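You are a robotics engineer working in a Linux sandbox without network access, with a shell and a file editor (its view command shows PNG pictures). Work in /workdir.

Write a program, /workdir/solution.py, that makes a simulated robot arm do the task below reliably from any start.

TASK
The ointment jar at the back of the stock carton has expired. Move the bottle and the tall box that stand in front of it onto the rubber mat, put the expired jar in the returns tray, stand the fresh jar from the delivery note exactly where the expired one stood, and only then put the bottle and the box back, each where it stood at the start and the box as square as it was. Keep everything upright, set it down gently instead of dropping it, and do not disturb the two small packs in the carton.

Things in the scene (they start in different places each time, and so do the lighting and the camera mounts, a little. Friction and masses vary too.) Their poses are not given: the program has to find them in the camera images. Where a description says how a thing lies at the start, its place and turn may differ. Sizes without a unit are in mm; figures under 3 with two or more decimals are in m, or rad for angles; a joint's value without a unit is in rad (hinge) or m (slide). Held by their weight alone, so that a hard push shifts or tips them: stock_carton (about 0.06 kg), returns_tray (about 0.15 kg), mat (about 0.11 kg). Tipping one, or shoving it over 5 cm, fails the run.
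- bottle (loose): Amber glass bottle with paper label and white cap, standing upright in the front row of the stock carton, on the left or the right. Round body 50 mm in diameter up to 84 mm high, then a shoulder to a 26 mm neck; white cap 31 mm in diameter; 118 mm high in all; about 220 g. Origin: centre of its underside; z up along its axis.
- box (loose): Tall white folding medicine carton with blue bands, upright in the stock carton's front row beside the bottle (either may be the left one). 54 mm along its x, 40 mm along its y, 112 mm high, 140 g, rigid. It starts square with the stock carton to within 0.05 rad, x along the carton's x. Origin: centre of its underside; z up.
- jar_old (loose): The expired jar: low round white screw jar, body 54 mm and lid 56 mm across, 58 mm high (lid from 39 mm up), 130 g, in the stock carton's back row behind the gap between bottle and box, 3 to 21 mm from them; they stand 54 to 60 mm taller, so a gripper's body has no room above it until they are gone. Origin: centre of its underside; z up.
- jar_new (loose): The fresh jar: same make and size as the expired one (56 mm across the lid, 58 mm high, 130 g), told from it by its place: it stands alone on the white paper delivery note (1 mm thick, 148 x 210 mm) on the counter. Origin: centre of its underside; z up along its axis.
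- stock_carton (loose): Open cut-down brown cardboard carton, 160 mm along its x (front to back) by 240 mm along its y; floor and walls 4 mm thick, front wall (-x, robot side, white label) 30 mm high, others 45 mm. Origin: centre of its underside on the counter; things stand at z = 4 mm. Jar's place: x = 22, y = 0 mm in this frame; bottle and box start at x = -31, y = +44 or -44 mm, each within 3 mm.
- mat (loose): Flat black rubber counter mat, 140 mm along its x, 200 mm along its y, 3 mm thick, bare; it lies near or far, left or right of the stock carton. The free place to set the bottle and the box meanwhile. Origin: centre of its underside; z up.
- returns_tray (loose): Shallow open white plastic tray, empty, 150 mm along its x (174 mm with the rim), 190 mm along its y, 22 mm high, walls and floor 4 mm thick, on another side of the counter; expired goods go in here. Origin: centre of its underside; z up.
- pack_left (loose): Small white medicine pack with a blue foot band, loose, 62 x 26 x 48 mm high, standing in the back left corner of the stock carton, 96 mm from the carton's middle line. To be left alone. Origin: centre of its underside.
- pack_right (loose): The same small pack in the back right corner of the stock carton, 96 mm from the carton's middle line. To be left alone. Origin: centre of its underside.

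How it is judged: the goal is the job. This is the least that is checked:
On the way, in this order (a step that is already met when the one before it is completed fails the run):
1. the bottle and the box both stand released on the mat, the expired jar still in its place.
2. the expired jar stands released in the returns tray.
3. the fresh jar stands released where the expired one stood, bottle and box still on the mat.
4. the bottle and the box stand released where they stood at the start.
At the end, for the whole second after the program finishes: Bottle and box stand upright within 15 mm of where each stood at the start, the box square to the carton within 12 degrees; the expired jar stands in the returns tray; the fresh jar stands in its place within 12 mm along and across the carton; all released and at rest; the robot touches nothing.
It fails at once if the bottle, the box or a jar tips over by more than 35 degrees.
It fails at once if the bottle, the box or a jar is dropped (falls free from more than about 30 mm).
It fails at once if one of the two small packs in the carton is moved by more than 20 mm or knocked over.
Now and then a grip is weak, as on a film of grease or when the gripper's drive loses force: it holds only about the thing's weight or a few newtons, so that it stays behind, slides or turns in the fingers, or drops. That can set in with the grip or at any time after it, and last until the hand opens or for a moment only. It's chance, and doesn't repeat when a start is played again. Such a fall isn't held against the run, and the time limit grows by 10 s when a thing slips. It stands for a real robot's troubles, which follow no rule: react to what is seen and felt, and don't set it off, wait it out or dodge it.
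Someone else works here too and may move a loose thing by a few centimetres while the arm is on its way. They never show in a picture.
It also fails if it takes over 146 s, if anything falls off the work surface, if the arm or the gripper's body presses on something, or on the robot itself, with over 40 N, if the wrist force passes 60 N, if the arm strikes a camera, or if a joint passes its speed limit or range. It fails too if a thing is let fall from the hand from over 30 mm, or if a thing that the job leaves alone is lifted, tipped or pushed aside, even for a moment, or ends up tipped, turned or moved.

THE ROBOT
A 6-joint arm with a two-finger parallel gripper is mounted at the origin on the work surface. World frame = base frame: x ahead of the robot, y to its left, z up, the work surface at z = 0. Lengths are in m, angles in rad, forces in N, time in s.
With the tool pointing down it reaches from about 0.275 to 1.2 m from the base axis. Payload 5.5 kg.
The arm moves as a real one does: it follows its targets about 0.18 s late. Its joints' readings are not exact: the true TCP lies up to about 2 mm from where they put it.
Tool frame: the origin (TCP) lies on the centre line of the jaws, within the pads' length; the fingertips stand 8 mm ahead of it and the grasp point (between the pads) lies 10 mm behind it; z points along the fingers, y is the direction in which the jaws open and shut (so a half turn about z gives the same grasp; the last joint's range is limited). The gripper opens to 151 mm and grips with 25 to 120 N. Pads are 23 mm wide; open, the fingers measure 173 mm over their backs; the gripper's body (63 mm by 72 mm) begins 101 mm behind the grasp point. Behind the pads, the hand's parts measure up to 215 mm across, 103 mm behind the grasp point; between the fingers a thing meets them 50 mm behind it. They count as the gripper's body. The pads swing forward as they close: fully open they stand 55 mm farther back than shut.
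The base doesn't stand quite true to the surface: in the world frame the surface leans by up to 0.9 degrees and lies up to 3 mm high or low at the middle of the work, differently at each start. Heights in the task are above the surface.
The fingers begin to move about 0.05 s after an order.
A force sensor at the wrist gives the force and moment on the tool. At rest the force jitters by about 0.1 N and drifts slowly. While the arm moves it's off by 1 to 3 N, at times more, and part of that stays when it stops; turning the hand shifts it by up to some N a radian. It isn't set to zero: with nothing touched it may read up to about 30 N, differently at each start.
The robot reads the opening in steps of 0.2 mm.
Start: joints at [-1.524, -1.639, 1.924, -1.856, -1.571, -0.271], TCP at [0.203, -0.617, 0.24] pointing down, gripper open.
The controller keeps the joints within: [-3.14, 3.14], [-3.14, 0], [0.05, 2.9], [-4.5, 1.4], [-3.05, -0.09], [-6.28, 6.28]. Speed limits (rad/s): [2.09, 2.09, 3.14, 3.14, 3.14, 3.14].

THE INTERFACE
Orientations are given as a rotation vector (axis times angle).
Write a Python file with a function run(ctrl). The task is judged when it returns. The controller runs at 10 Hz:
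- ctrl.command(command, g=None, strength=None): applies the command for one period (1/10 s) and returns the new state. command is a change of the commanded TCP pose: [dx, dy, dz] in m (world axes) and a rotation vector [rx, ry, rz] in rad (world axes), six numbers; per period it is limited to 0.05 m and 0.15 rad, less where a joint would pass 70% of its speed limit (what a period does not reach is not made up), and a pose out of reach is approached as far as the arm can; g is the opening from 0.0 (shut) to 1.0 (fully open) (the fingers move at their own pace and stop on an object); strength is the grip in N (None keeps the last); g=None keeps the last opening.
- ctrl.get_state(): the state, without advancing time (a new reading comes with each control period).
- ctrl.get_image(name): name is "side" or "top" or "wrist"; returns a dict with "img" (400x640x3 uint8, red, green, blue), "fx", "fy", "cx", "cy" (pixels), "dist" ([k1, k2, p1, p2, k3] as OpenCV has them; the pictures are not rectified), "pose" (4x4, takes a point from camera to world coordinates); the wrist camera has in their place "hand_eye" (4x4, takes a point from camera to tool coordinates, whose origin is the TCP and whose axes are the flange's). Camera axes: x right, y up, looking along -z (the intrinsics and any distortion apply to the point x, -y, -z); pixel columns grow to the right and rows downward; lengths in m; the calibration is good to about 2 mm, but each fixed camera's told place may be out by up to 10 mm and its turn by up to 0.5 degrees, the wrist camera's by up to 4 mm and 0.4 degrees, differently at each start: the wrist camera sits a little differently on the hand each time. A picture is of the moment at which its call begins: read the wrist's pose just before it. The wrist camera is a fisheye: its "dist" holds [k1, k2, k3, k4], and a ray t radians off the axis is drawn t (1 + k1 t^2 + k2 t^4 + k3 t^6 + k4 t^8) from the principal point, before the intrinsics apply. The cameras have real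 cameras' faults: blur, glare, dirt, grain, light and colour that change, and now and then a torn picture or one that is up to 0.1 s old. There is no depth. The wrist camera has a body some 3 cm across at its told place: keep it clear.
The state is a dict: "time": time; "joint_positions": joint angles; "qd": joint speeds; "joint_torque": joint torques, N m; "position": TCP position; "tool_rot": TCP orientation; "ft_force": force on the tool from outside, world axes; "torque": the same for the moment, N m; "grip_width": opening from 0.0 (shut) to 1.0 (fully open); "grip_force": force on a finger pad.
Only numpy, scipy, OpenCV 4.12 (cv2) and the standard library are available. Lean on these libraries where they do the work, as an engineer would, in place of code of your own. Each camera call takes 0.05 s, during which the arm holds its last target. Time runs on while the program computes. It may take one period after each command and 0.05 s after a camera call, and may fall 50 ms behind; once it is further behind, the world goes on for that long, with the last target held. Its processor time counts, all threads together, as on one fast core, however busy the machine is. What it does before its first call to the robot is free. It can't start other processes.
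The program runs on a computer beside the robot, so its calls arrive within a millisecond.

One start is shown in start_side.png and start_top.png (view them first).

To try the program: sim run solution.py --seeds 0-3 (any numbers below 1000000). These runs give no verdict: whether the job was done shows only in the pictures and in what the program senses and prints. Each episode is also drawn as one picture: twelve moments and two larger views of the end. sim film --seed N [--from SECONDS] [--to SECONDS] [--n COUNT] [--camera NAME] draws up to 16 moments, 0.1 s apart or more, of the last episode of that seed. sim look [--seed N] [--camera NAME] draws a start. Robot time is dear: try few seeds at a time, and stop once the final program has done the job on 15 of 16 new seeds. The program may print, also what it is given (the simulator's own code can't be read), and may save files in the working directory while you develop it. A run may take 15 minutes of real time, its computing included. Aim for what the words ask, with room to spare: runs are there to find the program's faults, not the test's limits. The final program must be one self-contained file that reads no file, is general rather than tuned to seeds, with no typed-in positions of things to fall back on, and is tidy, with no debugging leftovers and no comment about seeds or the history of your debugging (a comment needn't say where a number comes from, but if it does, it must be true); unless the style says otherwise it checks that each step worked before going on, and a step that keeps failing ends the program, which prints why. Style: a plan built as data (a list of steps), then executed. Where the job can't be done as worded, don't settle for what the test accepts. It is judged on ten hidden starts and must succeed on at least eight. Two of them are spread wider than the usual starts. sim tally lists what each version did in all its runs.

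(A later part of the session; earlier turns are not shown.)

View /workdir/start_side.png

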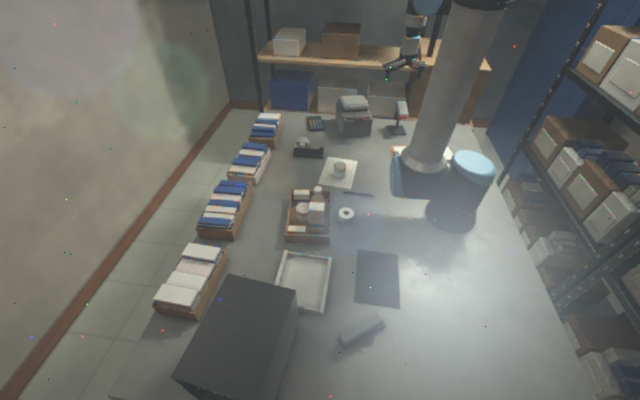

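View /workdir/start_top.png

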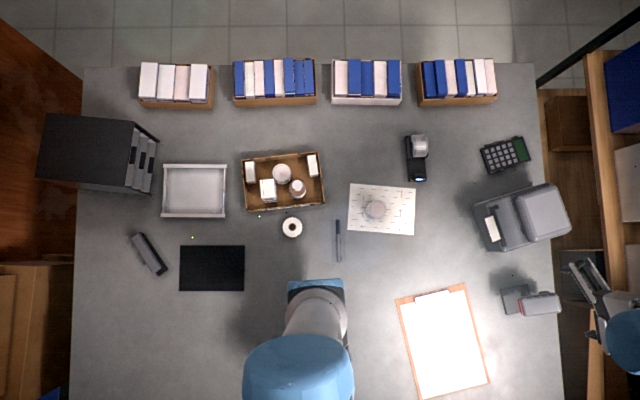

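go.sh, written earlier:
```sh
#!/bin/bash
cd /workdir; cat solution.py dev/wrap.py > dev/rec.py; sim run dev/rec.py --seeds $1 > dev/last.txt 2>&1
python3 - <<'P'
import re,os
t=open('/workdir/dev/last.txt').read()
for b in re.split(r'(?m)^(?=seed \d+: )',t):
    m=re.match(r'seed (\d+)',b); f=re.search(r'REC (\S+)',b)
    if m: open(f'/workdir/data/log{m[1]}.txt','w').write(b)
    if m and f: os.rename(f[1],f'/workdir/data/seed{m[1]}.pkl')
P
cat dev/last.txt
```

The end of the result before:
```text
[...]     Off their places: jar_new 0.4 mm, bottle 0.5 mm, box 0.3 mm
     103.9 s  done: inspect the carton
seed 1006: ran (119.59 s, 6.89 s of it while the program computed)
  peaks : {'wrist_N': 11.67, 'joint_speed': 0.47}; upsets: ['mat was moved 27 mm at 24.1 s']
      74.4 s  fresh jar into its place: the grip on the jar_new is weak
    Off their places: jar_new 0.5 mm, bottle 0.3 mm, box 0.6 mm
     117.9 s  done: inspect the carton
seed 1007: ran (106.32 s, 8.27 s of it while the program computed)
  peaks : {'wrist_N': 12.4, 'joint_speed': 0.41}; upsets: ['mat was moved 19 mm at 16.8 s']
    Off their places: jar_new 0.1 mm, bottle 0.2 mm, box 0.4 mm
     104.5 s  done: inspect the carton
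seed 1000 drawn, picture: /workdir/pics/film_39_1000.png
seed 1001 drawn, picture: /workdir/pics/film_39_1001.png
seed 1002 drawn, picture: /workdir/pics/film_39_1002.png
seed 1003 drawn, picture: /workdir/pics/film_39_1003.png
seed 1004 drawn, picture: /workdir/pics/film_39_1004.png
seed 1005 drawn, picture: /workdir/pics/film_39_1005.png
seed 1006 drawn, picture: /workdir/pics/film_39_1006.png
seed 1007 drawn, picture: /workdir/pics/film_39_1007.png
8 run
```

```bash
cd /workdir; sim run solution.py --seeds 1008-1015 > dev/final2.txt 2>&1; grep -v "done: [fbe]" dev/final2.txt | sed 's/(forces smoothed.*limit)//' | grep -v "printed\|drawn"
cat > dev/ends.py <<'E'
import re,sys,cv2,numpy as np
a=[]
for n,f in re.findall(r'seed (\d+) drawn, picture: (\S+)',open(sys.argv[1]).read()):
    im=cv2.imread(f)[675:]; im=np.hstack([im[30:330,60:560],im[70:370,680:1130]]); cv2.putText(im,n,(5,25),0,.8,(0,255,255),2); a.append(im)
cv2.imwrite(sys.argv[2],np.vstack([np.hstack(a[i:i+2]) for i in range(0,len(a),2)]))
E
python3 dev/ends.py dev/final1.txt z.png; python3 dev/ends.py dev/final2.txt z1.png
```

View /workdir/z.png

View /workdir/z1.png

```text
seed 1008: ran (107.05 s, 6.8 s of it while the program computed)
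  peaks : {'wrist_N': 11.65, 'joint_speed': 0.44}; upsets: ['mat was moved 19 mm at 22.3 s']
    Off their places: jar_new 0.4 mm, bottle 0.4 mm, box 0.3 mm
     105.3 s  done: inspect the carton
seed 1009: ran (109.08 s, 7.03 s of it while the program computed)
  peaks : {'wrist_N': 11.72, 'joint_speed': 0.42}; upsets: ['mat was moved 32 mm at 22.7 s']
    Off their places: jar_new 1.5 mm, bottle 0.5 mm, box 0.3 mm
     107.5 s  done: inspect the carton
seed 1010: ran (105.09 s, 7.49 s of it while the program computed)
  peaks : {'wrist_N': 12.04, 'joint_speed': 0.44}
    Off their places: jar_new 0.0 mm, bottle 0.2 mm, box 0.5 mm
     103.4 s  done: inspect the carton
seed 1011: ran (114.38 s, 6.78 s of it while the program computed)
  peaks : {'wrist_N': 14.37, 'joint_speed': 0.46}; upsets: ['mat was moved 32 mm at 24.9 s']
    Off their places: jar_new 0.3 mm, bottle 0.3 mm, box 0.5 mm
     112.5 s  done: inspect the carton
seed 1012: stopped at 56.38 s: the force at the wrist passed 60 N (56.38 s, 5.56 s of it while the program computed)
  peaks : {'wrist_N': 60.68, 'joint_speed': 0.44}
seed 1013: ran (108.35 s, 6.85 s of it while the program computed)
  peaks : {'wrist_N': 14.75, 'joint_speed': 0.41}; upsets: ['mat was moved 30 mm at 24.1 s']
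    Off their places: jar_new 0.2 mm, bottle 0.1 mm, box 0.4 mm
     106.6 s  done: inspect the carton
seed 1014: ran (114.11 s, 6.71 s of it while the program computed)
  peaks : {'wrist_N': 14.11, 'joint_speed': 0.41}
    Off their places: jar_new 0.5 mm, bottle 0.3 mm, box 0.3 mm
     112.5 s  done: inspect the carton
seed 1015: ran (119.47 s, 7.87 s of it while the program computed)
  peaks : {'wrist_N': 10.08, 'joint_speed': 0.47}; upsets: ['mat was moved 29 mm at 24.0 s']
      58.4 s  expired jar into the returns tray: the grip on the jar_old is weak
    Off their places: jar_new 0.8 mm, bottle 0.4 mm, box 0.4 mm
     117.8 s  done: inspect the carton
8 run
```

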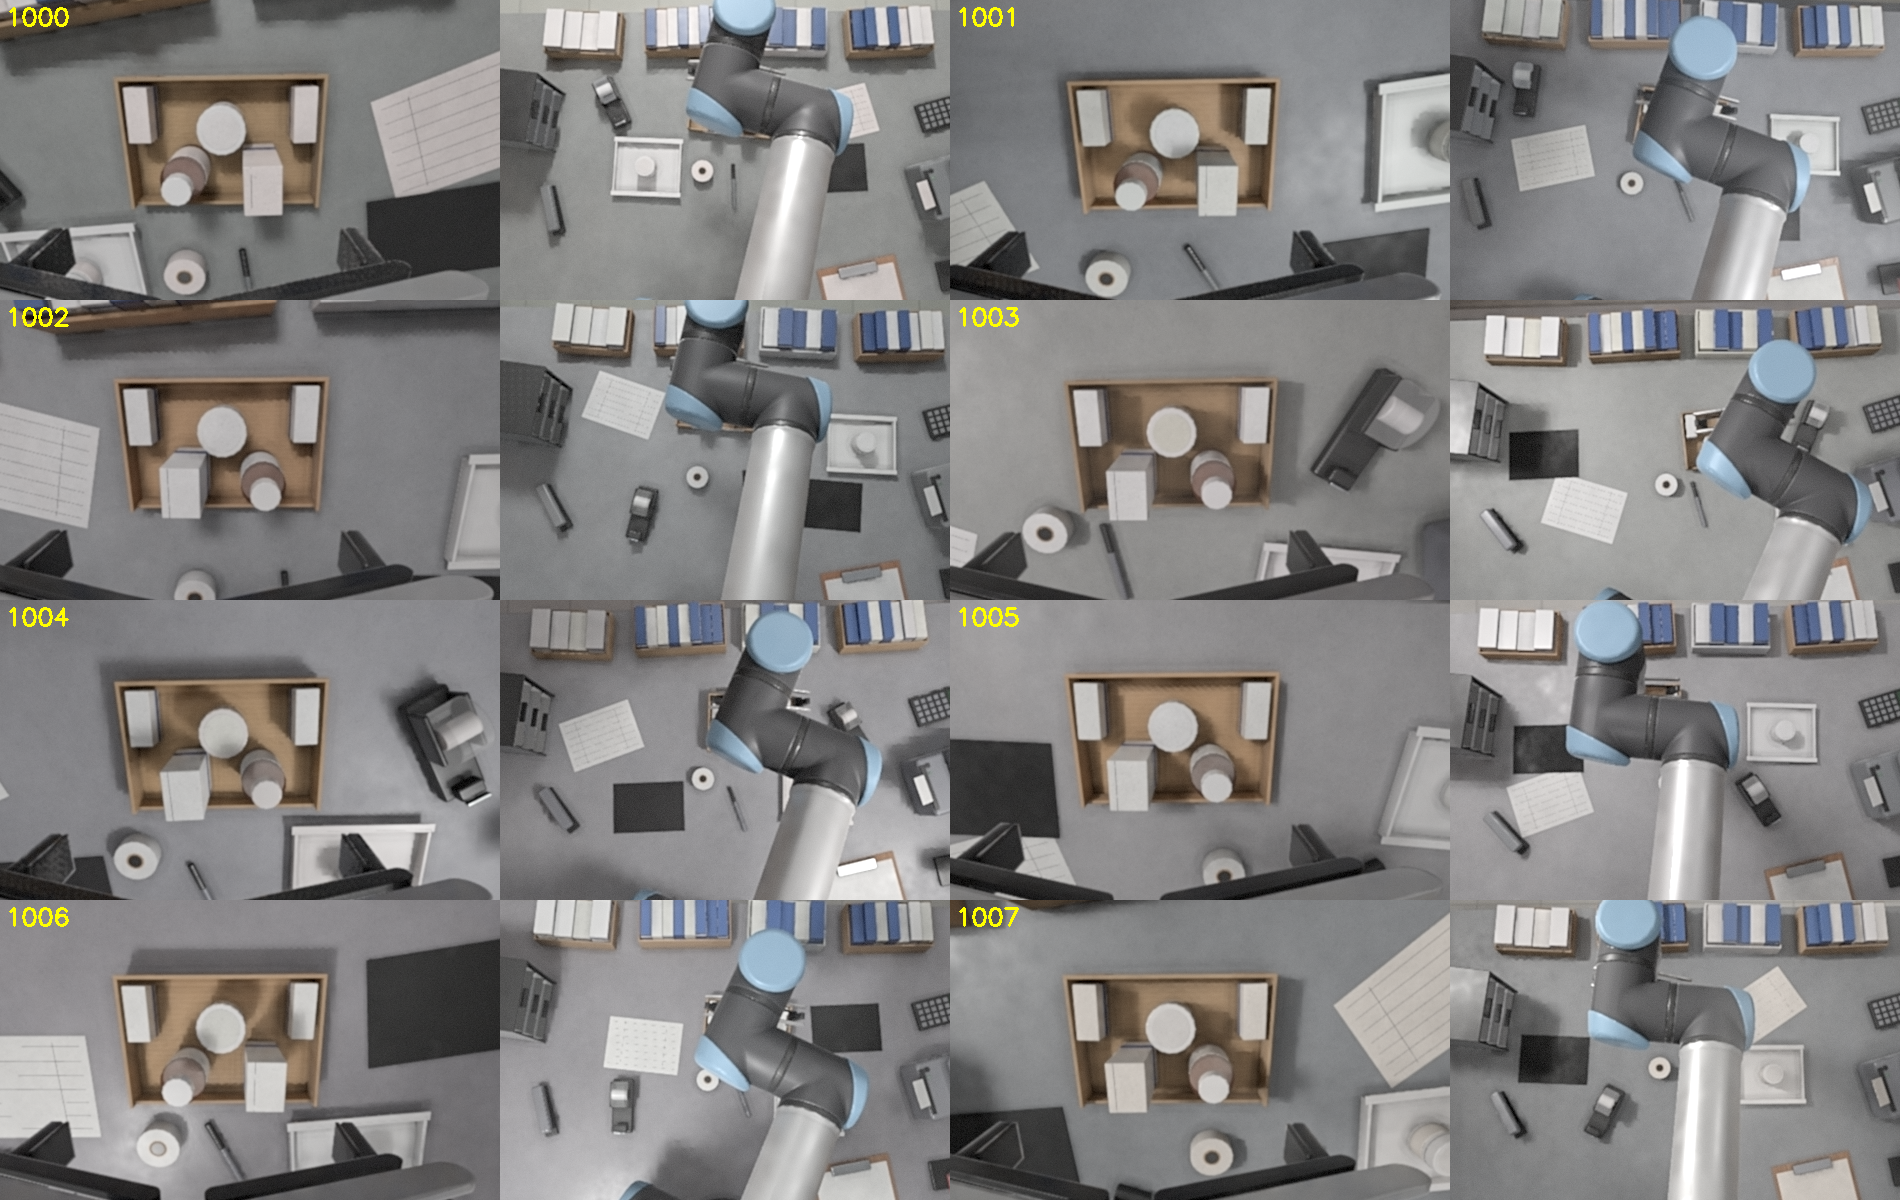

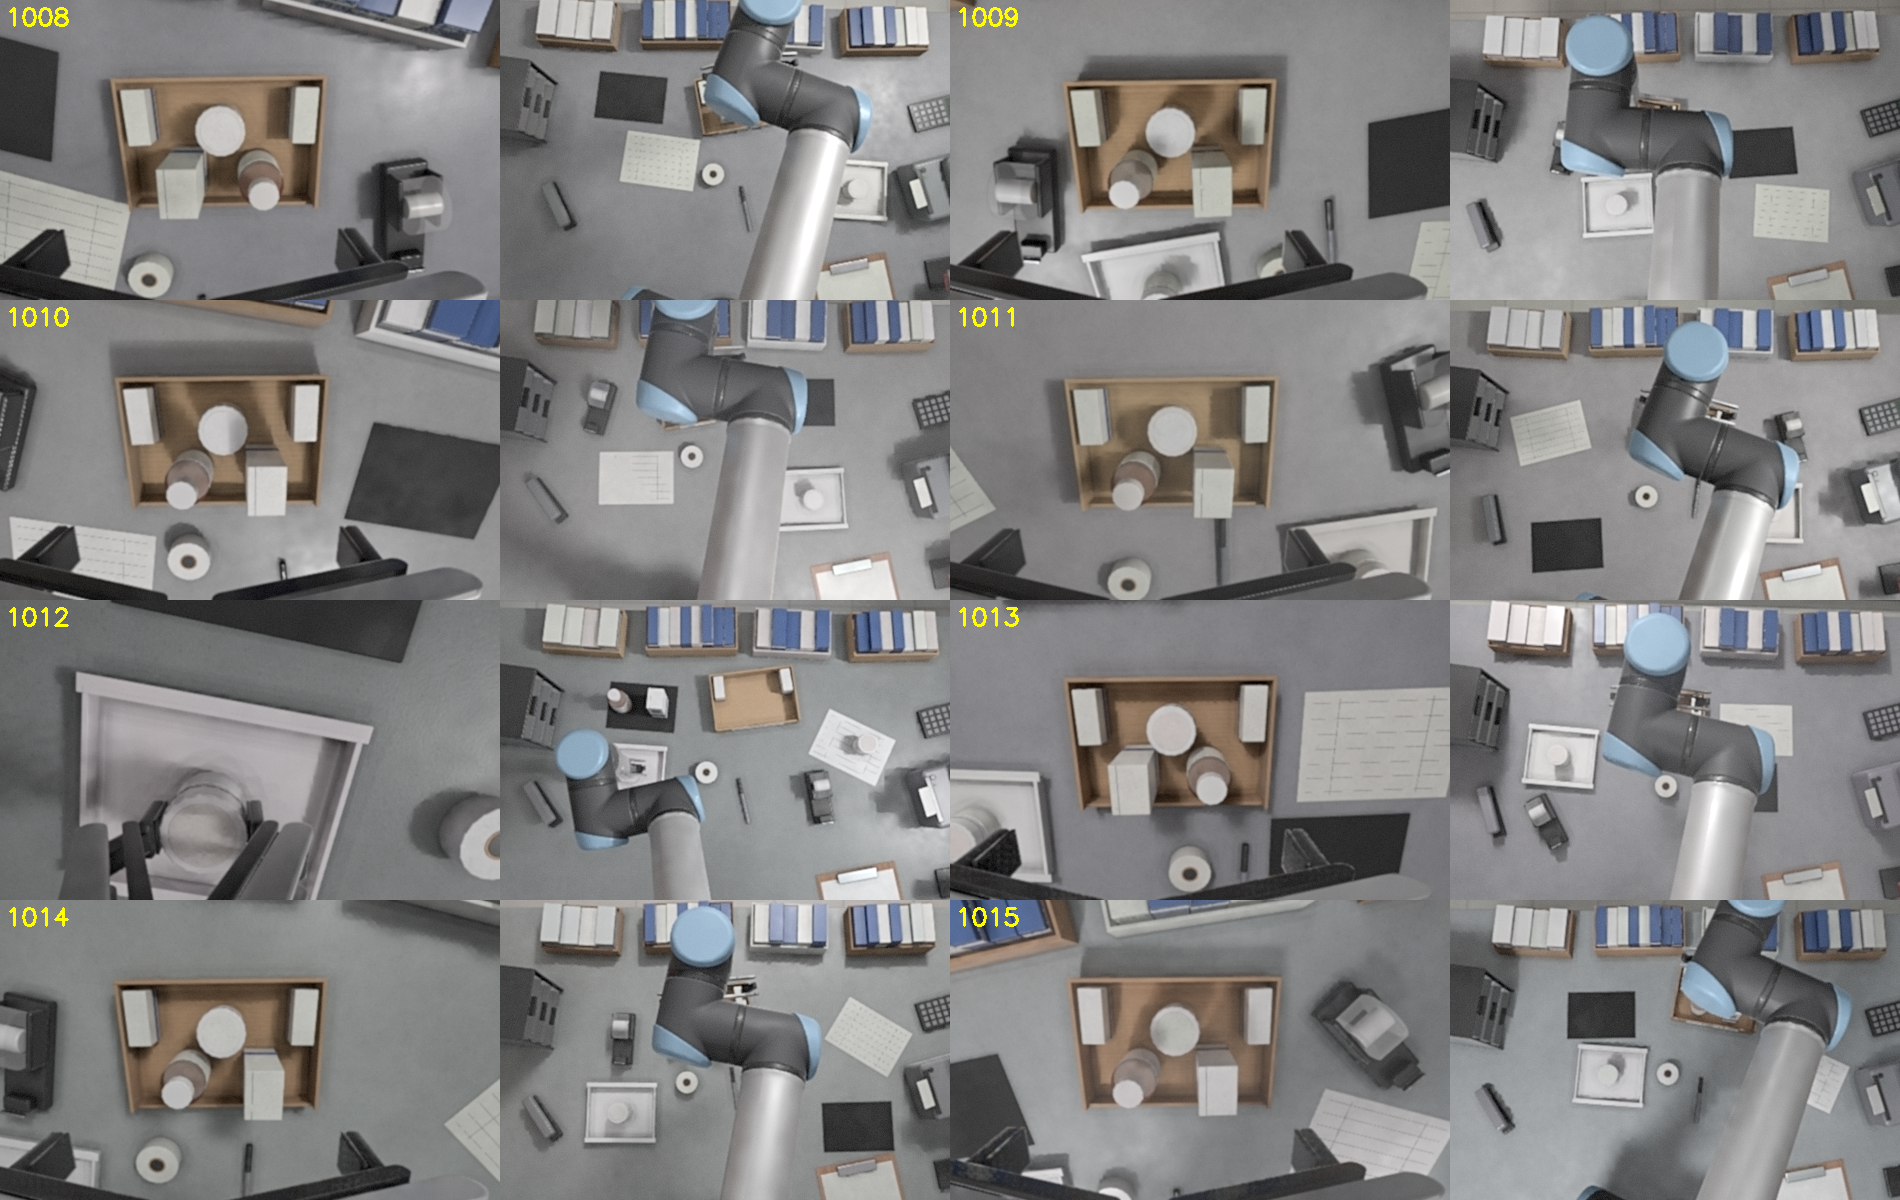

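```bash
cd /workdir && cat dev/src.py
```

```bash
cd /workdir && cat go.sh; ls dev data | head -100; sim tally | tail -30
```

```text
"""Swap the expired ointment jar in the stock carton for the fresh one.

Everything is found with the wrist camera, by fitting edge models of the things to its pictures.
The job is the list PLAN at the end; each step checks its result and is tried again if that is wrong.
"""
import itertools
from dataclasses import dataclass, replace

import cv2
import numpy as np
from scipy import fft
from scipy.optimize import least_squares
from scipy.spatial import cKDTree
from scipy.spatial.transform import Rotation

cv2.setNumThreads(1)
MM = 1e-3


class StepFailed(Exception):
    """An attempt did not work; it may be tried again."""


# ---------------------------------------------------------------- geometry

def frame(position=(0, 0, 0), rotvec=(0, 0, 0)):
    pose = np.eye(4)
    pose[:3, :3] = cv2.Rodrigues(np.array(rotvec, float))[0]
    pose[:3, 3] = position
    return pose


def raised(pose, dz):
    return frame((0, 0, dz)) @ pose


def pointing_down(position, yaw):
    return frame(position, (0, 0, yaw)) @ np.diag([1.0, -1, -1, 1])


def yaw_of(pose):
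    return np.arctan2(pose[1, 0], pose[0, 0])


def aligned(pose, other, tolerance):
    """Whether two hand poses lie one above the other and are turned alike."""
    return np.linalg.norm(pose[:2, 3] - other[:2, 3]) < tolerance and abs(wrap(yaw_of(pose) - yaw_of(other))) < 0.15


def turn_between(start, end):
    return Rotation.from_matrix(end[:3, :3] @ start[:3, :3].T).as_rotvec()


def apply(pose, points):
    return points @ pose[:3, :3].T + pose[:3, 3]


def turned(xy, yaw):
    c, s = np.cos(yaw), np.sin(yaw)
    return np.asarray(xy) @ np.array([[c, s], [-s, c]])


def wrap(angle, period=2 * np.pi):
    return (angle + period / 2) % period - period / 2


def rectangle(dx, dy, x=0, y=0):
    """Corners in m, counter-clockwise, from sizes in mm."""
    return (np.array([[1, 1], [-1, 1], [-1, -1], [1, -1]]) * (dx / 2, dy / 2) + (x, y)) * MM


def circle(diameter, n=40):
    angle = np.arange(n) * 2 * np.pi / n
    return np.c_[np.cos(angle), np.sin(angle)] * diameter / 2 * MM


def prism(corners, low, high):
    """A convex solid as rows (n, d) with n.p <= d inside, 1 mm undersize; heights in mm."""
    side = np.roll(corners, -1, 0) - corners
    normal = np.c_[side[:, 1], -side[:, 0]] / np.linalg.norm(side, axis=1)[:, None]
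    walls = np.c_[normal, np.zeros(len(side)), (normal * corners).sum(1) - MM]
    return np.vstack([walls, [0, 0, 1, (high - 1) * MM], [0, 0, -1, -(low + 1) * MM]])


def hidden(solid, eye, points):
    """Which of the sight lines from eye to points pass through the solid."""
    rate = (points - eye) @ solid[:, :3].T + 1e-12
    t = (solid[:, 3] - solid[:, :3] @ eye) / rate
    enter = np.where(rate < 0, t, 0).max(1)
    leave = np.where(rate > 0, t, 1).min(1)
    return np.maximum(enter, 0) < np.minimum(leave, 1)


# ---------------------------------------------------------------- models of the things

# The columns of an edge point. Its contrast is the step in (brightness, brownness) from the outer
# side to the inner; the shorter that is, the more a step of any other kind counts as well.
POINT, INWARD, ALONG, CONTRAST, WEIGHT = slice(0, 3), slice(3, 6), slice(6, 9), slice(9, 11), 11
LIGHTER, DARKER, BROWNER, ANY = (1, 0), (-1, 0), (0, 1), (0, 0)
MOSTLY_LIGHTER, MOSTLY_DARKER = (0.3, 0), (-0.5, 0)
FAINT = 0.4                     # the weight of edges that often do not show


def edge(corners, height, contrast=ANY, weight=1.0, spacing=4, closed=True):
    """Edge points along a level polygon; height and spacing in mm."""
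    rows = []
    for a, b in list(zip(corners, np.roll(corners, -1, 0)))[:None if closed else -1]:
        length = np.linalg.norm(b - a)
        n = max(1, round(length / (spacing * MM)))
        u, v = (b - a) / length
        for t in (np.arange(n) + 0.5) / n:
            rows.append([*(a + t * (b - a)), height * MM, -v, u, 0, u, v, 0, *contrast, weight])
    return np.array(rows)


@dataclass
class Shape:
    outline: np.ndarray         # corners of the top face
    height: float               # of the top face
    edges: np.ndarray
    solids: tuple = ()
    cue: tuple = None           # the contrast that sets it off from the counter
    round: bool = False


def carton_rim(dx, dy, contrast):
    corners = np.roll(rectangle(dx, dy), 2, 0)
    return np.vstack([edge(corners, 45, contrast, spacing=10, closed=False),
                      edge(corners[[3, 0]], 30, contrast, spacing=10, closed=False)])


JAR = Shape(circle(56), 58 * MM,
            np.vstack([edge(circle(55.4), 58, MOSTLY_LIGHTER), edge(circle(54), 0, weight=FAINT)]),
            (prism(circle(56, 16), 39, 58), prism(circle(54, 16), 0, 41)), round=True)
BOTTLE = Shape(circle(31), 118 * MM,
               np.vstack([edge(circle(31, 32), 118, MOSTLY_LIGHTER), edge(circle(50), 68), edge(circle(50), 14)]),
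               (prism(circle(31, 16), 84, 118), prism(circle(50, 16), 0, 86)), round=True)
BOX = Shape(rectangle(54, 40), 112 * MM,
            np.vstack([edge(rectangle(54, 40), 112, MOSTLY_LIGHTER), edge(rectangle(54, 40), 40, LIGHTER),
                       edge(rectangle(54, 40), 0, weight=FAINT)]),
            (prism(rectangle(54, 40), 0, 112),))
PACK = Shape(rectangle(62, 26), 48 * MM, edge(rectangle(62, 26), 48, LIGHTER, spacing=6),
             (prism(rectangle(62, 26), 0, 48),))
MAT = Shape(rectangle(140, 200), 3 * MM, edge(rectangle(140, 200), 3, DARKER, spacing=8), cue=DARKER)
NOTE = Shape(rectangle(148, 210), 1 * MM, edge(rectangle(148, 210), 1, LIGHTER, spacing=8), cue=LIGHTER)
TRAY_INSIDE = rectangle(142, 181)
TRAY = Shape(rectangle(170, 191), 22 * MM,
             np.vstack([edge(rectangle(170, 191), 22, LIGHTER, spacing=8),
                        edge(TRAY_INSIDE, 22, DARKER, spacing=8)]), cue=LIGHTER)
CARTON = Shape(rectangle(160, 240), 44 * MM,
               np.vstack([carton_rim(160, 240, BROWNER), carton_rim(151.5, 231.5, MOSTLY_DARKER)]),
               (prism(rectangle(4, 240, x=78), 0, 45), prism(rectangle(4, 240, x=-78), 0, 30),
                prism(rectangle(160, 4, y=118), 0, 45), prism(rectangle(160, 4, y=-118), 0, 45)), cue=BROWNER)

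MAX_OPENING = 151 * MM


def fingertips(opening):
    """How far ahead of the TCP the fingertips stand: the pads swing back on an arc as they open."""
    half, full, back = opening / 2, MAX_OPENING / 2, 55 * MM
    radius = (full ** 2 + back ** 2) / (2 * back)
    return 8 * MM - radius + np.sqrt(radius ** 2 - half ** 2)


def hand_solids(opening):
    """Generous outlines of palm, fingers and links in the tool frame, to mask them in pictures."""
    half, tip = opening / 2 / MM, fingertips(opening) / MM
    solids = [prism(rectangle(36, 2 * half + 90), -200, -110)]
    for side in (1, -1):
        solids.append(prism(rectangle(32, 16, y=side * (half + 8)), tip - 60, tip + 4))
        solids.append(prism(rectangle(44, 46, y=side * (half + 23)), -130, tip - 42))
    return solids


def finger_points(opening):
    """Points on the fingers and their knuckles in the tool frame, to keep them clear of things."""
    half, tip = opening / 2, fingertips(opening)
    return np.array([(x * depth * MM, side * (half + out * MM), tip - back * MM)
                     for depth, out, back in ((12, 0, 0), (12, 11, 0), (16, 24, 36), (18, 35, 46))
                     for side in (1, -1) for x in (-1, 0, 1)])


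# ---------------------------------------------------------------- vision

WHITE_LEVEL = 175               # where the wrist camera's pictures clip


def sample(image, pixels):
    pixels = pixels.astype(np.float32)
    return cv2.remap(image, pixels[..., 0], pixels[..., 1], cv2.INTER_LINEAR, borderMode=cv2.BORDER_REPLICATE)


def expand_highlights(rgb, white):
    """Undo the camera's soft roll-off towards its white level, so that white shows on white."""
    knee = 0.8 * white
    span = white + 0.5 - knee
    return np.minimum(rgb, knee) + span * np.arctanh(np.maximum(rgb - knee, 0) / span)


class View:
    """The mean of three wrist pictures, as brightness and brownness, with the hand's pose."""

    def __init__(self, shots, tool, opening):
        shot = shots[0]
        self.tool, self.hand = tool, hand_solids(opening)
        self.hand_eye = shot["hand_eye"] @ np.diag([1.0, -1, -1, 1])
        self.focal, self.centre = np.array([shot["fx"], shot["fy"]]), np.array([shot["cx"], shot["cy"]])
        self.distortion = np.r_[shot["dist"][3::-1], 1]
        a, b, c = (s["img"] for s in shots)
        median = cv2.medianBlur(np.maximum(np.minimum(a, b), np.minimum(np.maximum(a, b), c)), 3).astype(np.float32)
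        rgb = sum(np.clip(img, median - 6, median + 6) for img in (a, b, c)) / 3
        white = max(WHITE_LEVEL, float(rgb.max()))
        self.clipped = cv2.erode((median[..., 1] > white - 0.5).astype(np.float32), np.ones((3, 3)))
        rgb = cv2.GaussianBlur(expand_highlights(rgb, white), (0, 0), 0.9)
        red, green, blue = cv2.split(rgb)
        level = float(np.median(green[:230:4, ::4])) + 20
        self.image = cv2.merge([(red + green + blue) / 3, (red - blue) / 1.5]) / level
        self.size = np.array(rgb.shape[1::-1])
        self.grain = max(0.002, float(np.median(abs(np.diff(self.image[::4, :, 0], axis=1)))))

    def camera(self, mount):
        """Camera pose (OpenCV axes), given the correction to the told mounting."""
        return self.tool @ self.hand_eye @ frame(mount[:3], mount[3:])

    def pixels(self, points):
        """Fisheye projection of points given in camera coordinates."""
        radius = np.hypot(points[..., 0], points[..., 1]) + 1e-12
        angle = np.arctan2(radius, points[..., 2])
        scale = angle * np.polyval(self.distortion, angle ** 2) / radius
        return points[..., :2] * scale[..., None] * self.focal + self.centre

    def colours(self, camera, points):
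        return sample(self.image, self.pixels(apply(np.linalg.inv(camera), points)))

    def sees(self, camera, points, occluders=()):
        pixels = self.pixels(apply(np.linalg.inv(camera), points))
        seen = ((pixels > 4) & (pixels < self.size - 5)).all(1)
        for pose, solids in [(self.tool, self.hand), *occluders]:
            inverse = np.linalg.inv(pose)
            eye, local = apply(inverse, camera[:3, 3]), apply(inverse, points)
            for solid in solids:
                seen &= ~hidden(solid, eye, local)
        return seen

    def edge_points(self, camera, shape, pose, occluders):
        """The shape's edge points that this picture can show, their pixels and their inward normals."""
        rows = shape.edges[self.sees(camera, apply(pose, shape.edges[:, POINT]), occluders)]
        to_camera = np.linalg.inv(camera) @ pose
        at, inner, along = (self.pixels(apply(to_camera, rows[:, POINT] + MM * step))
                            for step in (0, rows[:, INWARD], rows[:, ALONG]))
        normal = (along - at)[:, ::-1] * (1, -1)
        normal *= (np.sign((normal * (inner - at)).sum(1)) / np.linalg.norm(normal, axis=1))[:, None]
        keep = rows[:, WEIGHT] > FAINT
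        if keep.any():
            keep |= cKDTree(at[keep]).query(at)[0] > 7
        return rows[keep], at[keep], normal[keep]

    def match(self, rows, at, normal, reach):
        """Seek each edge along its normal.

        Returns the shifts in pixels, the strengths from 0 to 1, and which side is lighter (1 inner, -1 outer).
        """
        steps = np.arange(-reach - 1.25, reach + 1.3, 0.5)
        line = at[:, None] + steps[:, None] * normal[:, None]
        along = (normal[:, ::-1] * (1, -1))[:, None]
        lines = np.array([sample(self.image, line + k * along) for k in (-3, -1, 1, 3)])
        # Average neighbours on the same line or arc, so that faint edges rise out of the grain.
        apart = at[:, None] - at
        across = (apart * (normal[:, None] + normal)).sum(2) / 2
        share = np.exp(-(apart ** 2).sum(2) / 12 ** 2) * (abs(across) < 1) * (normal @ normal.T > 0.85)
        share /= share.sum(1, keepdims=True)
        profile = np.tensordot(share, lines.mean(0), 1)
        slope = (profile[:, 3:] - profile[:, :-3]) / 1.5
        sideways = share @ np.linalg.norm(lines[2:].mean(0) - lines[:2].mean(0), axis=2)[:, 2:-3] / 4
        contrast = rows[:, None, CONTRAST]
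        response = (contrast * slope).sum(2) + (1 - abs(contrast).sum(2)) * np.linalg.norm(slope, axis=2)
        before, middle, after, steps = response[:, :-2], response[:, 1:-1], response[:, 2:], steps[2:-3] + 0.25
        strength = np.where((middle >= before) & (middle > after) & (middle > 0),
                            middle ** 2 / (middle ** 2 + (1.5 * sideways) ** 2 + (0.8 * self.grain) ** 2), 0)
        best = np.arange(len(at)), (np.sqrt(abs(middle)) * strength * np.exp(-(steps / reach) ** 2)).argmax(1)
        bend = np.minimum(before[best] - 2 * middle[best] + after[best], -1e-9)
        shift = steps[best[1]] + np.clip(0.25 * (before[best] - after[best]) / bend, -0.25, 0.25)
        return shift, strength[best], np.sign(slope[:, 1:-1, 0][best])


def fit(views, shapes, model, spread, occluders=(), reaches=(5, 3, 2)):
    """Fit a parametric scene to the edges in the views.

    model(parameters) gives the camera mount correction and one pose per shape; the parameters are
    expected to lie within about spread of zero. Returns them and, for each shape, the share of its
    main edges that the pictures confirm.
    """
    spread = np.asarray(spread, float)
    x = np.zeros(len(spread) + 1)       # in units of spread; the last is how far light parts bleed into dark

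    def matches(reach):
        mount, poses = model(x[:-1] * spread)
        blocking = [*occluders, *((pose, shape.solids) for pose, shape in zip(poses, shapes) if shape.solids)]
        for i, view in enumerate(views):
            for j, (shape, pose) in enumerate(zip(shapes, poses)):
                rows, at, normal = view.edge_points(view.camera(mount), shape, pose, blocking)
                if len(rows):
                    yield (np.full(len(rows), i), np.full(len(rows), j), rows, at, normal,
                           sample(view.clipped, at[:, None])[:, 0], *view.match(rows, at, normal, reach))

    for reach in reaches:
        found = list(matches(reach))
        if not found:
            return x[:-1] * spread, np.zeros(len(shapes))
        view_of, shape_of, rows, at, normal, clipped, shift, strength, lighter = map(np.concatenate, zip(*found))
        points = np.c_[rows[:, POINT], np.ones(len(rows))]

        def misses(x):
            mount, poses = model(x[:-1] * spread)
            to_camera = np.linalg.inv([view.camera(mount) for view in views])[:, None, :3] @ np.array(poses)
            pixels = views[0].pixels(np.einsum("nij,nj->ni", to_camera[view_of, shape_of], points))
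            return ((pixels - at) * normal).sum(1) - shift - 0.3 * x[-1] * lighter

        def residuals(x):
            return np.r_[0.5 * rows[:, WEIGHT] * strength * np.arcsinh(misses(x) / (0.2 * reach)), x]

        x = least_squares(residuals, x, max_nfev=5, ftol=1e-3).x
< truncated lines 323-791 >
... again."""
        self.rise(speed=0.3, wait=False)
        yaw = yaw_of(self.arm.target)
        view = self.look_at(self.things[name].xy - turned((0.04, 0), yaw), yaw, 0.34)
        if not self.update(name, [view]):
            raise StepFailed(f"the {name} is not to be seen")

    def find(self, name, views):
        """Update a thing that should stand below the hand. False if the hand had to draw back to seek it."""
        seen = self.scene.locate(name, views)
        if not seen:
            self.rise(0.2, wait=False)
            xy, yaw = self.things[name].xy, yaw_of(self.arm.target)
            views = [self.look_at(xy + turned((0, side * 0.07), yaw), yaw, 0.3) for side in (1, -1)]
            if not self.scene.locate(name, views, reach=0.15):
                raise StepFailed(f"the {name} is not to be seen standing")
        self.things[name].support = self.scene.support_at(self.things[name].xy)
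        return seen

    def measure_hold(self, held, view):
        """How the thing has shifted between the pads (x, y, slide, tilt), and the score of that reading."""
        def tried(slide, tilt=0):
            start = np.array([0, 0, slide, tilt])
            change, scores = fit([view], [held.shape],
                                 lambda p: (self.scene.mount, [view.tool @ held.shifted(start + p)]),
                                 [1 * MM, 1 * MM, 3 * MM, 0.03])
            return start + change, scores[0]

        change, score = tried(0)
        first = score  # DEV
        if score < 0.65:
            slides = np.arange(0, 60 if held.shape is BOTTLE else 36, 7) * MM
            tilts = (0, 0.15, -0.15) if score < PLAUSIBLE else (0,)
            other = max(itertools.starmap(tried, itertools.product(slides, tilts)), key=lambda result: result[1])
            if other[1] > max(score + 0.15, LIKELY):
                change, score = other
        print("    hold", held.name, np.round(change / MM, 1), round(first, 2), round(score, 2))  # DEV
        return change, score

    def check_hold(self, view):
        """Note it if the held thing has slid or turned between the pads. True if it has."""
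        held = self.held
        if held.astray:
            return True
        change, score = self.measure_hold(held, view)
        change -= held.first_shift
        if score < min(0.3, held.first_score / 2) or (score < LIKELY and self.arm.opening < held.width - 4 * MM):
            # It is not where it should be: reckon with it hanging from the very fingertips.
            held.astray = True
            change = np.array([0, 0, held.shape.height - TIP_HEIGHT[held.name] - held.slid, 0])
        elif score < LIKELY or (-8 * MM < change[2] < 4.5 * MM and abs(change[3]) < 0.08):
            return False
        held.pose = held.shifted(change)
        held.slid += change[2]
        return True

    # -- picking

    def roomiest(self, poses, opening, *but):
        """Of the hand poses, one that leaves the open fingers room and is as square to the carton as may be."""
        def merit(pose):
            room = self.scene.clearance(apply(pose, finger_points(opening(pose))), *but)
            askew = abs(wrap(yaw_of(pose) - self.things["carton"].yaw))
            turn = abs(wrap(yaw_of(pose) - yaw_of(self.arm.target)))
            return min(room / MM, 6) - askew - 0.5 * turn

        return max(poses, key=merit)

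    def grasp(self, name):
        """The hand's pose for gripping the thing, and the thing's width between the pads."""
        thing, square = self.things[name], self.things["carton"].yaw
        if thing.shape.round:
            yaws = square + np.radians(np.arange(-90, 91, 15))
        else:
            yaws = square + wrap(thing.yaw - square + np.array([0, np.pi / 2]), np.pi)

        def width(yaw):
            return grip_width(thing.shape, yaw - thing.yaw)

        base = self.scene.pose(thing)
        poses = [pointing_down(base[:3, 3] + base[:3, 2] * (TIP_HEIGHT[name] + fingertips(width(yaw))), yaw)
                 for yaw in yaws]
        pose = self.roomiest(poses, lambda pose: width(yaw_of(pose)) + 2 * FINGER_ROOM, name)
        return pose, width(yaw_of(pose))

    def approach(self, name):
        """Come down over the thing, looking from high and from close, since it may have been moved."""
        close = False
        pose, width = self.grasp(name)
        for _ in range(8):
            height = self.things[name].shape.height + 0.025 if close else TRAVEL_HEIGHT
            self.arm.move(self.above(pose[:2, 3], height, yaw_of(pose)), 0.25 if close else 0.45,
                          width + 2 * FINGER_ROOM)
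            views = [self.arm.view()]
            if not close and self.things[name].support in ("carton", "mat"):
                self.update(self.things[name].support, views, but=name)
            stayed = self.find(name, views)
            aim, (pose, width) = pose, self.grasp(name)
            in_line = aligned(pose, aim, (4 if close else 12) * MM)
            if not stayed:
                self.arm.move(self.above(pose[:2, 3], TRAVEL_HEIGHT, yaw_of(pose)), opening=width + 2 * FINGER_ROOM)
            if in_line and close:
                return pose, width
            close = in_line
            if not in_line:
                self.rise(wait=False)
        raise StepFailed(f"the {name} does not stay where it was seen")

    def pick(self, name):
        """Grip the thing and lift it a little, to see that it comes along."""
        pose, width = self.approach(name)
        self.arm.move(pose, 0.1, guarded=True)
        self.arm.set_opening(0)
        print("    grip", round(self.arm.opening / MM, 1), round(self.arm.state["grip_force"], 1))  # DEV
        thing = self.things[name]
        # The pads have squared the box to the hand.
        thing.yaw -= wrap(thing.yaw - yaw_of(pose), 2 * np.pi if thing.shape.round else np.pi / 2)
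        held = Held(name, thing.shape, width, np.linalg.inv(pose) @ self.scene.pose(thing))
        shift, score = self.measure_hold(held, self.arm.view())
        opening, force, clear = self.arm.opening, self.arm.state["grip_force"], score > LIKELY
        if abs(opening - width) > 4 * MM or force < WEAK_GRIP_FORCE or (clear and abs(shift[2]) > 12 * MM):
            self.let_go(width)
            raise StepFailed(f"no proper grip on the {name} ({opening / MM:.0f} mm, {force:.0f} N)")
        held.first_shift, held.first_score = shift if clear else 0, score
        del self.things[name]
        self.held, self.arm.gripped = held, opening
        self.arm.move(raised(pose, 14 * MM), 0.06)
        if self.check_hold(self.arm.view()) or self.arm.weak:
            self.set_down(thing, raised(pose, held.slid))
            raise StepFailed(f"the grip on the {name} is weak")

    # -- placing

    def place_of(self, name, shape, destination):
        """The thing as it should stand at the destination."""
        base = self.things[destination]
        place, turn = self.home[name]
        if destination in ("tray", "note"):
            place = np.zeros(2)
        elif destination == "mat":
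            place, turn = MAT_PLACE * np.sign(place[1]), 0
            for other in self.scene.contents("mat"):
                taken = base.to_local(self.things[other].xy)
                if np.linalg.norm(place - taken) < 0.1:
                    place = max(rectangle(60, 120), key=lambda corner: np.linalg.norm(corner - taken))
        return Thing(shape, base.to_world(place), base.yaw + turn, destination)

    def eased(self, goal):
        """The goal, moved by up to 2 mm if the thing would otherwise brush a neighbour on its way down."""
        outline = goal.shape.outline if goal.shape is not BOTTLE else circle(50)
        waist = np.vstack([edge(outline, 45, spacing=2)[:, POINT], np.c_[outline, np.full(len(outline), 45 * MM)]])

        def merit(shift):
            gap = self.scene.clearance(apply(self.scene.pose(goal, *shift), waist))
            return min(gap, 5 * MM) - 0.3 * np.linalg.norm(shift)

        return replace(goal, xy=goal.xy + max([np.zeros(2), *circle(2, 8), *circle(4, 8)], key=merit))

    def release_pose(self, goal):
        """The hand's pose that stands the held thing upright at the goal."""
        turns = np.radians(np.arange(-180, 180, 15 if goal.shape.round else 180))
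        yaw = self.things["carton"].yaw if goal.shape.round else goal.yaw
        poses = [self.scene.pose(replace(goal, yaw=yaw + turn)) @ np.linalg.inv(self.held.pose) for turn in turns]
        return self.roomiest(poses, lambda pose: self.arm.opening + 2 * FINGER_ROOM)

    def put(self, destination):
        """Carry the held thing over, looking from high and from close, and stand it at the destination."""
        name, shape = self.held.name, self.held.shape
        # In the carton the close look is taken above the jar's top, before the way gets narrow.
        close_height = 70 * MM if destination == "carton" and shape is not JAR else 25 * MM
        close = sought = False
        pose = self.release_pose(self.place_of(name, shape, destination))
        for _ in range(8):
            if close:
                self.arm.move(raised(pose, close_height), 0.2, guarded=True)
            else:
                self.rise(speed=0.3, wait=False)
                self.arm.move(raised(pose, TRAVEL_HEIGHT), 0.4)
            view = self.arm.view()
            self.check_hold(view)
            if self.held.astray and destination == "carton":
                raise StepFailed(f"the {name} has shifted in the fingers")
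            if not self.update(destination, [view]) and not sought:
                self.seek_support(destination)
                sought = True
            goal = self.eased(self.place_of(name, shape, destination))
            pose = self.release_pose(goal)
            in_line = aligned(pose, self.arm.target, (4 if destination == "carton" else 10) * MM)
            if in_line and close:
                self.arm.move(raised(pose, close_height), wait=False)
                self.set_down(goal, pose)
                return
            close = in_line
        raise StepFailed(f"the {destination} does not stay where it was seen")

    def set_down(self, goal, pose):
        """Lower the held thing until it is felt to stand, and let go; pose is the hand's for that."""
        height = min(self.arm.target[2, 3] - pose[2, 3], 4 * MM)
        self.arm.move(raised(pose, height), 0.08, guarded=True)
        # A weak grip lets the thing slide back up unfelt, so the support may not be noticed at all.
        touched = self.arm.touch_down(height + (4 * MM if self.arm.weak else 9 * MM) + max(self.held.slid, 0))
        print("    touch", touched, round((self.arm.tool[2, 3] - pose[2, 3]) / MM, 1))  # DEV
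        if touched and not self.held.slid and goal.support != "carton" and not self.scene.contents(goal.support):
            self.scene.floor[goal.support] += np.clip(self.arm.tool[2, 3] - pose[2, 3], -3 * MM, 3 * MM)
        held, self.held = self.held, None
        self.things[held.name] = goal
        self.let_go(held.width)

    def let_go(self, width):
        self.arm.set_opening(max(width, self.arm.opening) + 2 * FINGER_ROOM)
        self.rise(speed=0.25)

    def misfit(self, name):
        """How far a thing is from its place in the carton, and by what angle it is turned."""
        thing = self.things[name]
        goal = self.place_of(name, thing.shape, "carton")
        return np.linalg.norm(thing.xy - goal.xy), 0 if thing.shape.round else abs(wrap(thing.yaw - goal.yaw, np.pi))

    def is_placed(self, name, destination):
        if destination != "carton":
            return self.things[destination].covers(self.things[name].xy, (28 if destination == "mat" else 40) * MM)
        distance, angle = self.misfit(name)
        return distance < 6 * MM and angle < 0.1

    # -- the steps

    def transfer(self, name, destination):
        """Move a thing, unless an earlier attempt has left it standing there, and see that it arrived."""
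        if self.held and self.held.astray and destination == "carton":
            # The carton has no room for a thing held askew: stand it on a free place and grip it anew.
            self.put("note" if self.held.shape is JAR else "mat")
        if not self.held:
            if self.is_placed(name, destination):
                self.find(name, [self.arm.view()])
                if self.is_placed(name, destination):
                    return
            self.pick(name)
        self.put(destination)
        self.find(name, [self.arm.view()])
        if not self.is_placed(name, destination):
            raise StepFailed(f"the {name} does not stand in its place")

    def inspect(self, *names):
        """A last look, with the hand clear, at where the things stand in the carton."""
        carton = self.things["carton"]
        views = [self.look_at(carton.xy, carton.yaw)]
        self.scene.locate("carton", views)
        for name in names:
            if not (self.scene.locate(name, views) and self.is_placed(name, "carton")):
                raise StepFailed(f"the {name} does not stand in its place")
        print("Off their places:", ", ".join(f"{name} {self.misfit(name)[0] / MM:.1f} mm" for name in names))

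    def recover(self):
        """After a failed attempt: see what the hand still holds, and draw clear."""
        arm, held = self.arm, self.held
        if held:
            last = arm.tool @ held.pose
            arm.set_opening()
            arm.settle()
            if arm.pinching:
                arm.gripped = arm.opening
                self.check_hold(arm.view())
            else:
                xy = last[:2, 3]
                self.things[held.name] = Thing(held.shape, xy, yaw_of(last), self.scene.support_at(xy))
                self.held = None
        self.rise(speed=0.25)
        if not self.held:
            arm.set_opening(MAX_OPENING)


PLAN = [
    ("find everything", Job.find_everything, ()),
    ("box onto the mat", Job.transfer, ("box", "mat")),
    ("bottle onto the mat", Job.transfer, ("bottle", "mat")),
    ("expired jar into the returns tray", Job.transfer, ("jar_old", "tray")),
    ("fresh jar into its place", Job.transfer, ("jar_new", "carton")),
    ("bottle back into the carton", Job.transfer, ("bottle", "carton")),
    ("box back into the carton", Job.transfer, ("box", "carton")),
    ("inspect the carton", Job.inspect, ("jar_new", "bottle", "box")),
]


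def run(ctrl):
    job = Job(ctrl)
    for title, action, arguments in PLAN:
        for attempt in range(ATTEMPTS):
            try:
                if attempt:
                    job.recover()
                action(job, *arguments)
                break
            except StepFailed as trouble:
                print(f"{job.arm.state['time']:6.1f} s  {title}: {trouble}")
        else:
            print(f"Stopping: '{title}' failed {ATTEMPTS} times.")
            return
        print(f"{job.arm.state['time']:6.1f} s  done: {title}")
```

```text
#!/bin/bash
cd /workdir; cat solution.py dev/wrap.py > dev/rec.py; sim run dev/rec.py --seeds $1 > dev/last.txt 2>&1
python3 - <<'P'
import re,os,pickle,glob
t=open('/workdir/dev/last.txt').read()
for b in re.split(r'(?m)^(?=seed \d+: )',t):
    m=re.match(r'seed (\d+)',b); f=re.search(r'REC (\S+)',b)
    if m: open(f'/workdir/data/log{m[1]}.txt','w').write(b)
    if m and f:
        sh=sum((pickle.load(open(g,'rb')) for g in sorted(glob.glob(f[1]+'.*'))),[])
        pickle.dump((sh,pickle.load(open(f[1],'rb'))),open(f'/workdir/data/seed{m[1]}.pkl','wb'))
        for g in glob.glob(f[1]+'*'): os.remove(g)
P
python3 dev/brief.py < dev/last.txt
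data:
log0.txt
log1.txt
log100.txt
log101.txt
log102.txt
log103.txt
log104.txt
log105.txt
log106.txt
log107.txt
log11.txt
log2.txt
log200.txt
log201.txt
log202.txt
log24.txt
log3.txt
log37.txt
log5.txt
log6.txt
log9.txt
old11.pkl
old6.pkl
replay0.txt
replay100.txt
replay101.txt
replay102.txt
replay103.txt
replay104.txt
replay105.txt
replay106.txt
replay107.txt
replay24.txt
replay37.txt
s_337285.pkl
s_349977.pkl
s_364987.pkl
s_388085.pkl
seed0.pkl
seed1.pkl
seed100.pkl
seed101.pkl
seed102.pkl
seed103.pkl
seed104.pkl
seed105.pkl
seed106.pkl
seed107.pkl
seed11.pkl
seed2.pkl
seed200.pkl
seed201.pkl
seed202.pkl
seed24.pkl
seed3.pkl
seed37.pkl
seed6.pkl

dev:
brief.py
ends.py
final1.txt
final2.txt
inject.py
last.txt
p0.py
p1.py
peaks.py
rec.py
regress.py
replay.py
sheet.py
show.py
src.py
stress.py
t1.py
t2.py
t3.py
t4.py
t5.py
t6.py
t7.py
t8.py
t9.py
trace.py
v1.py
vis.py
wrap.py
versions 1-1: 1 runs
version 2, dev/p1.py: 4 runs, on seeds 5-6,9,11; peak wrist force 2 N, highest fall 0 mm, largest shift of a thing to be left alone 0 mm
version 3, dev/rec.py: 1 runs, on seeds 6; peak wrist force 15 N, highest fall 0 mm, largest shift of a thing to be left alone 356 mm
version 4, dev/rec.py: 2 runs, on seeds 6,11; peak wrist force 36 N, highest fall 10 mm, largest shift of a thing to be left alone 356 mm
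version 5, dev/rec.py: 4 runs, on seeds 5-6,9,11; peak wrist force 27 N, highest fall 0 mm, largest shift of a thing to be left alone 504 mm
version 6, dev/rec.py: 4 runs, on seeds 0-3; peak wrist force 26 N, highest fall 0 mm, largest shift of a thing to be left alone 7 mm
version 7, dev/rec.py: 3 runs, on seeds 0,24,37; peak wrist force 28 N, highest fall 0 mm, largest shift of a thing to be left alone 2 mm
version 8, dev/rec.py: 8 runs, on seeds 100-107; peak wrist force 18 N, highest fall 0 mm, largest shift of a thing to be left alone 3 mm
version 9, dev/rec.py: 1 runs, on seeds 200; peak wrist force 15 N, highest fall 106 mm, largest shift of a thing to be left alone 337 mm
version 10, dev/rec.py: 1 runs, on seeds 201; peak wrist force 62 N, highest fall 28 mm, largest shift of a thing to be left alone 236 mm
version 11, dev/rec.py: 1 runs, on seeds 201; peak wrist force 10 N, highest fall 9 mm, largest shift of a thing to be left alone 0 mm
version 12, dev/rec.py: 1 runs, on seeds 202; peak wrist force 13 N, highest fall 108 mm, largest shift of a thing to be left alone 0 mm
version 13, solution.py as it stands: 16 runs, on seeds 1000-1015; peak wrist force 61 N, highest fall 0 mm, largest shift of a thing to be left alone 342 mm
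```

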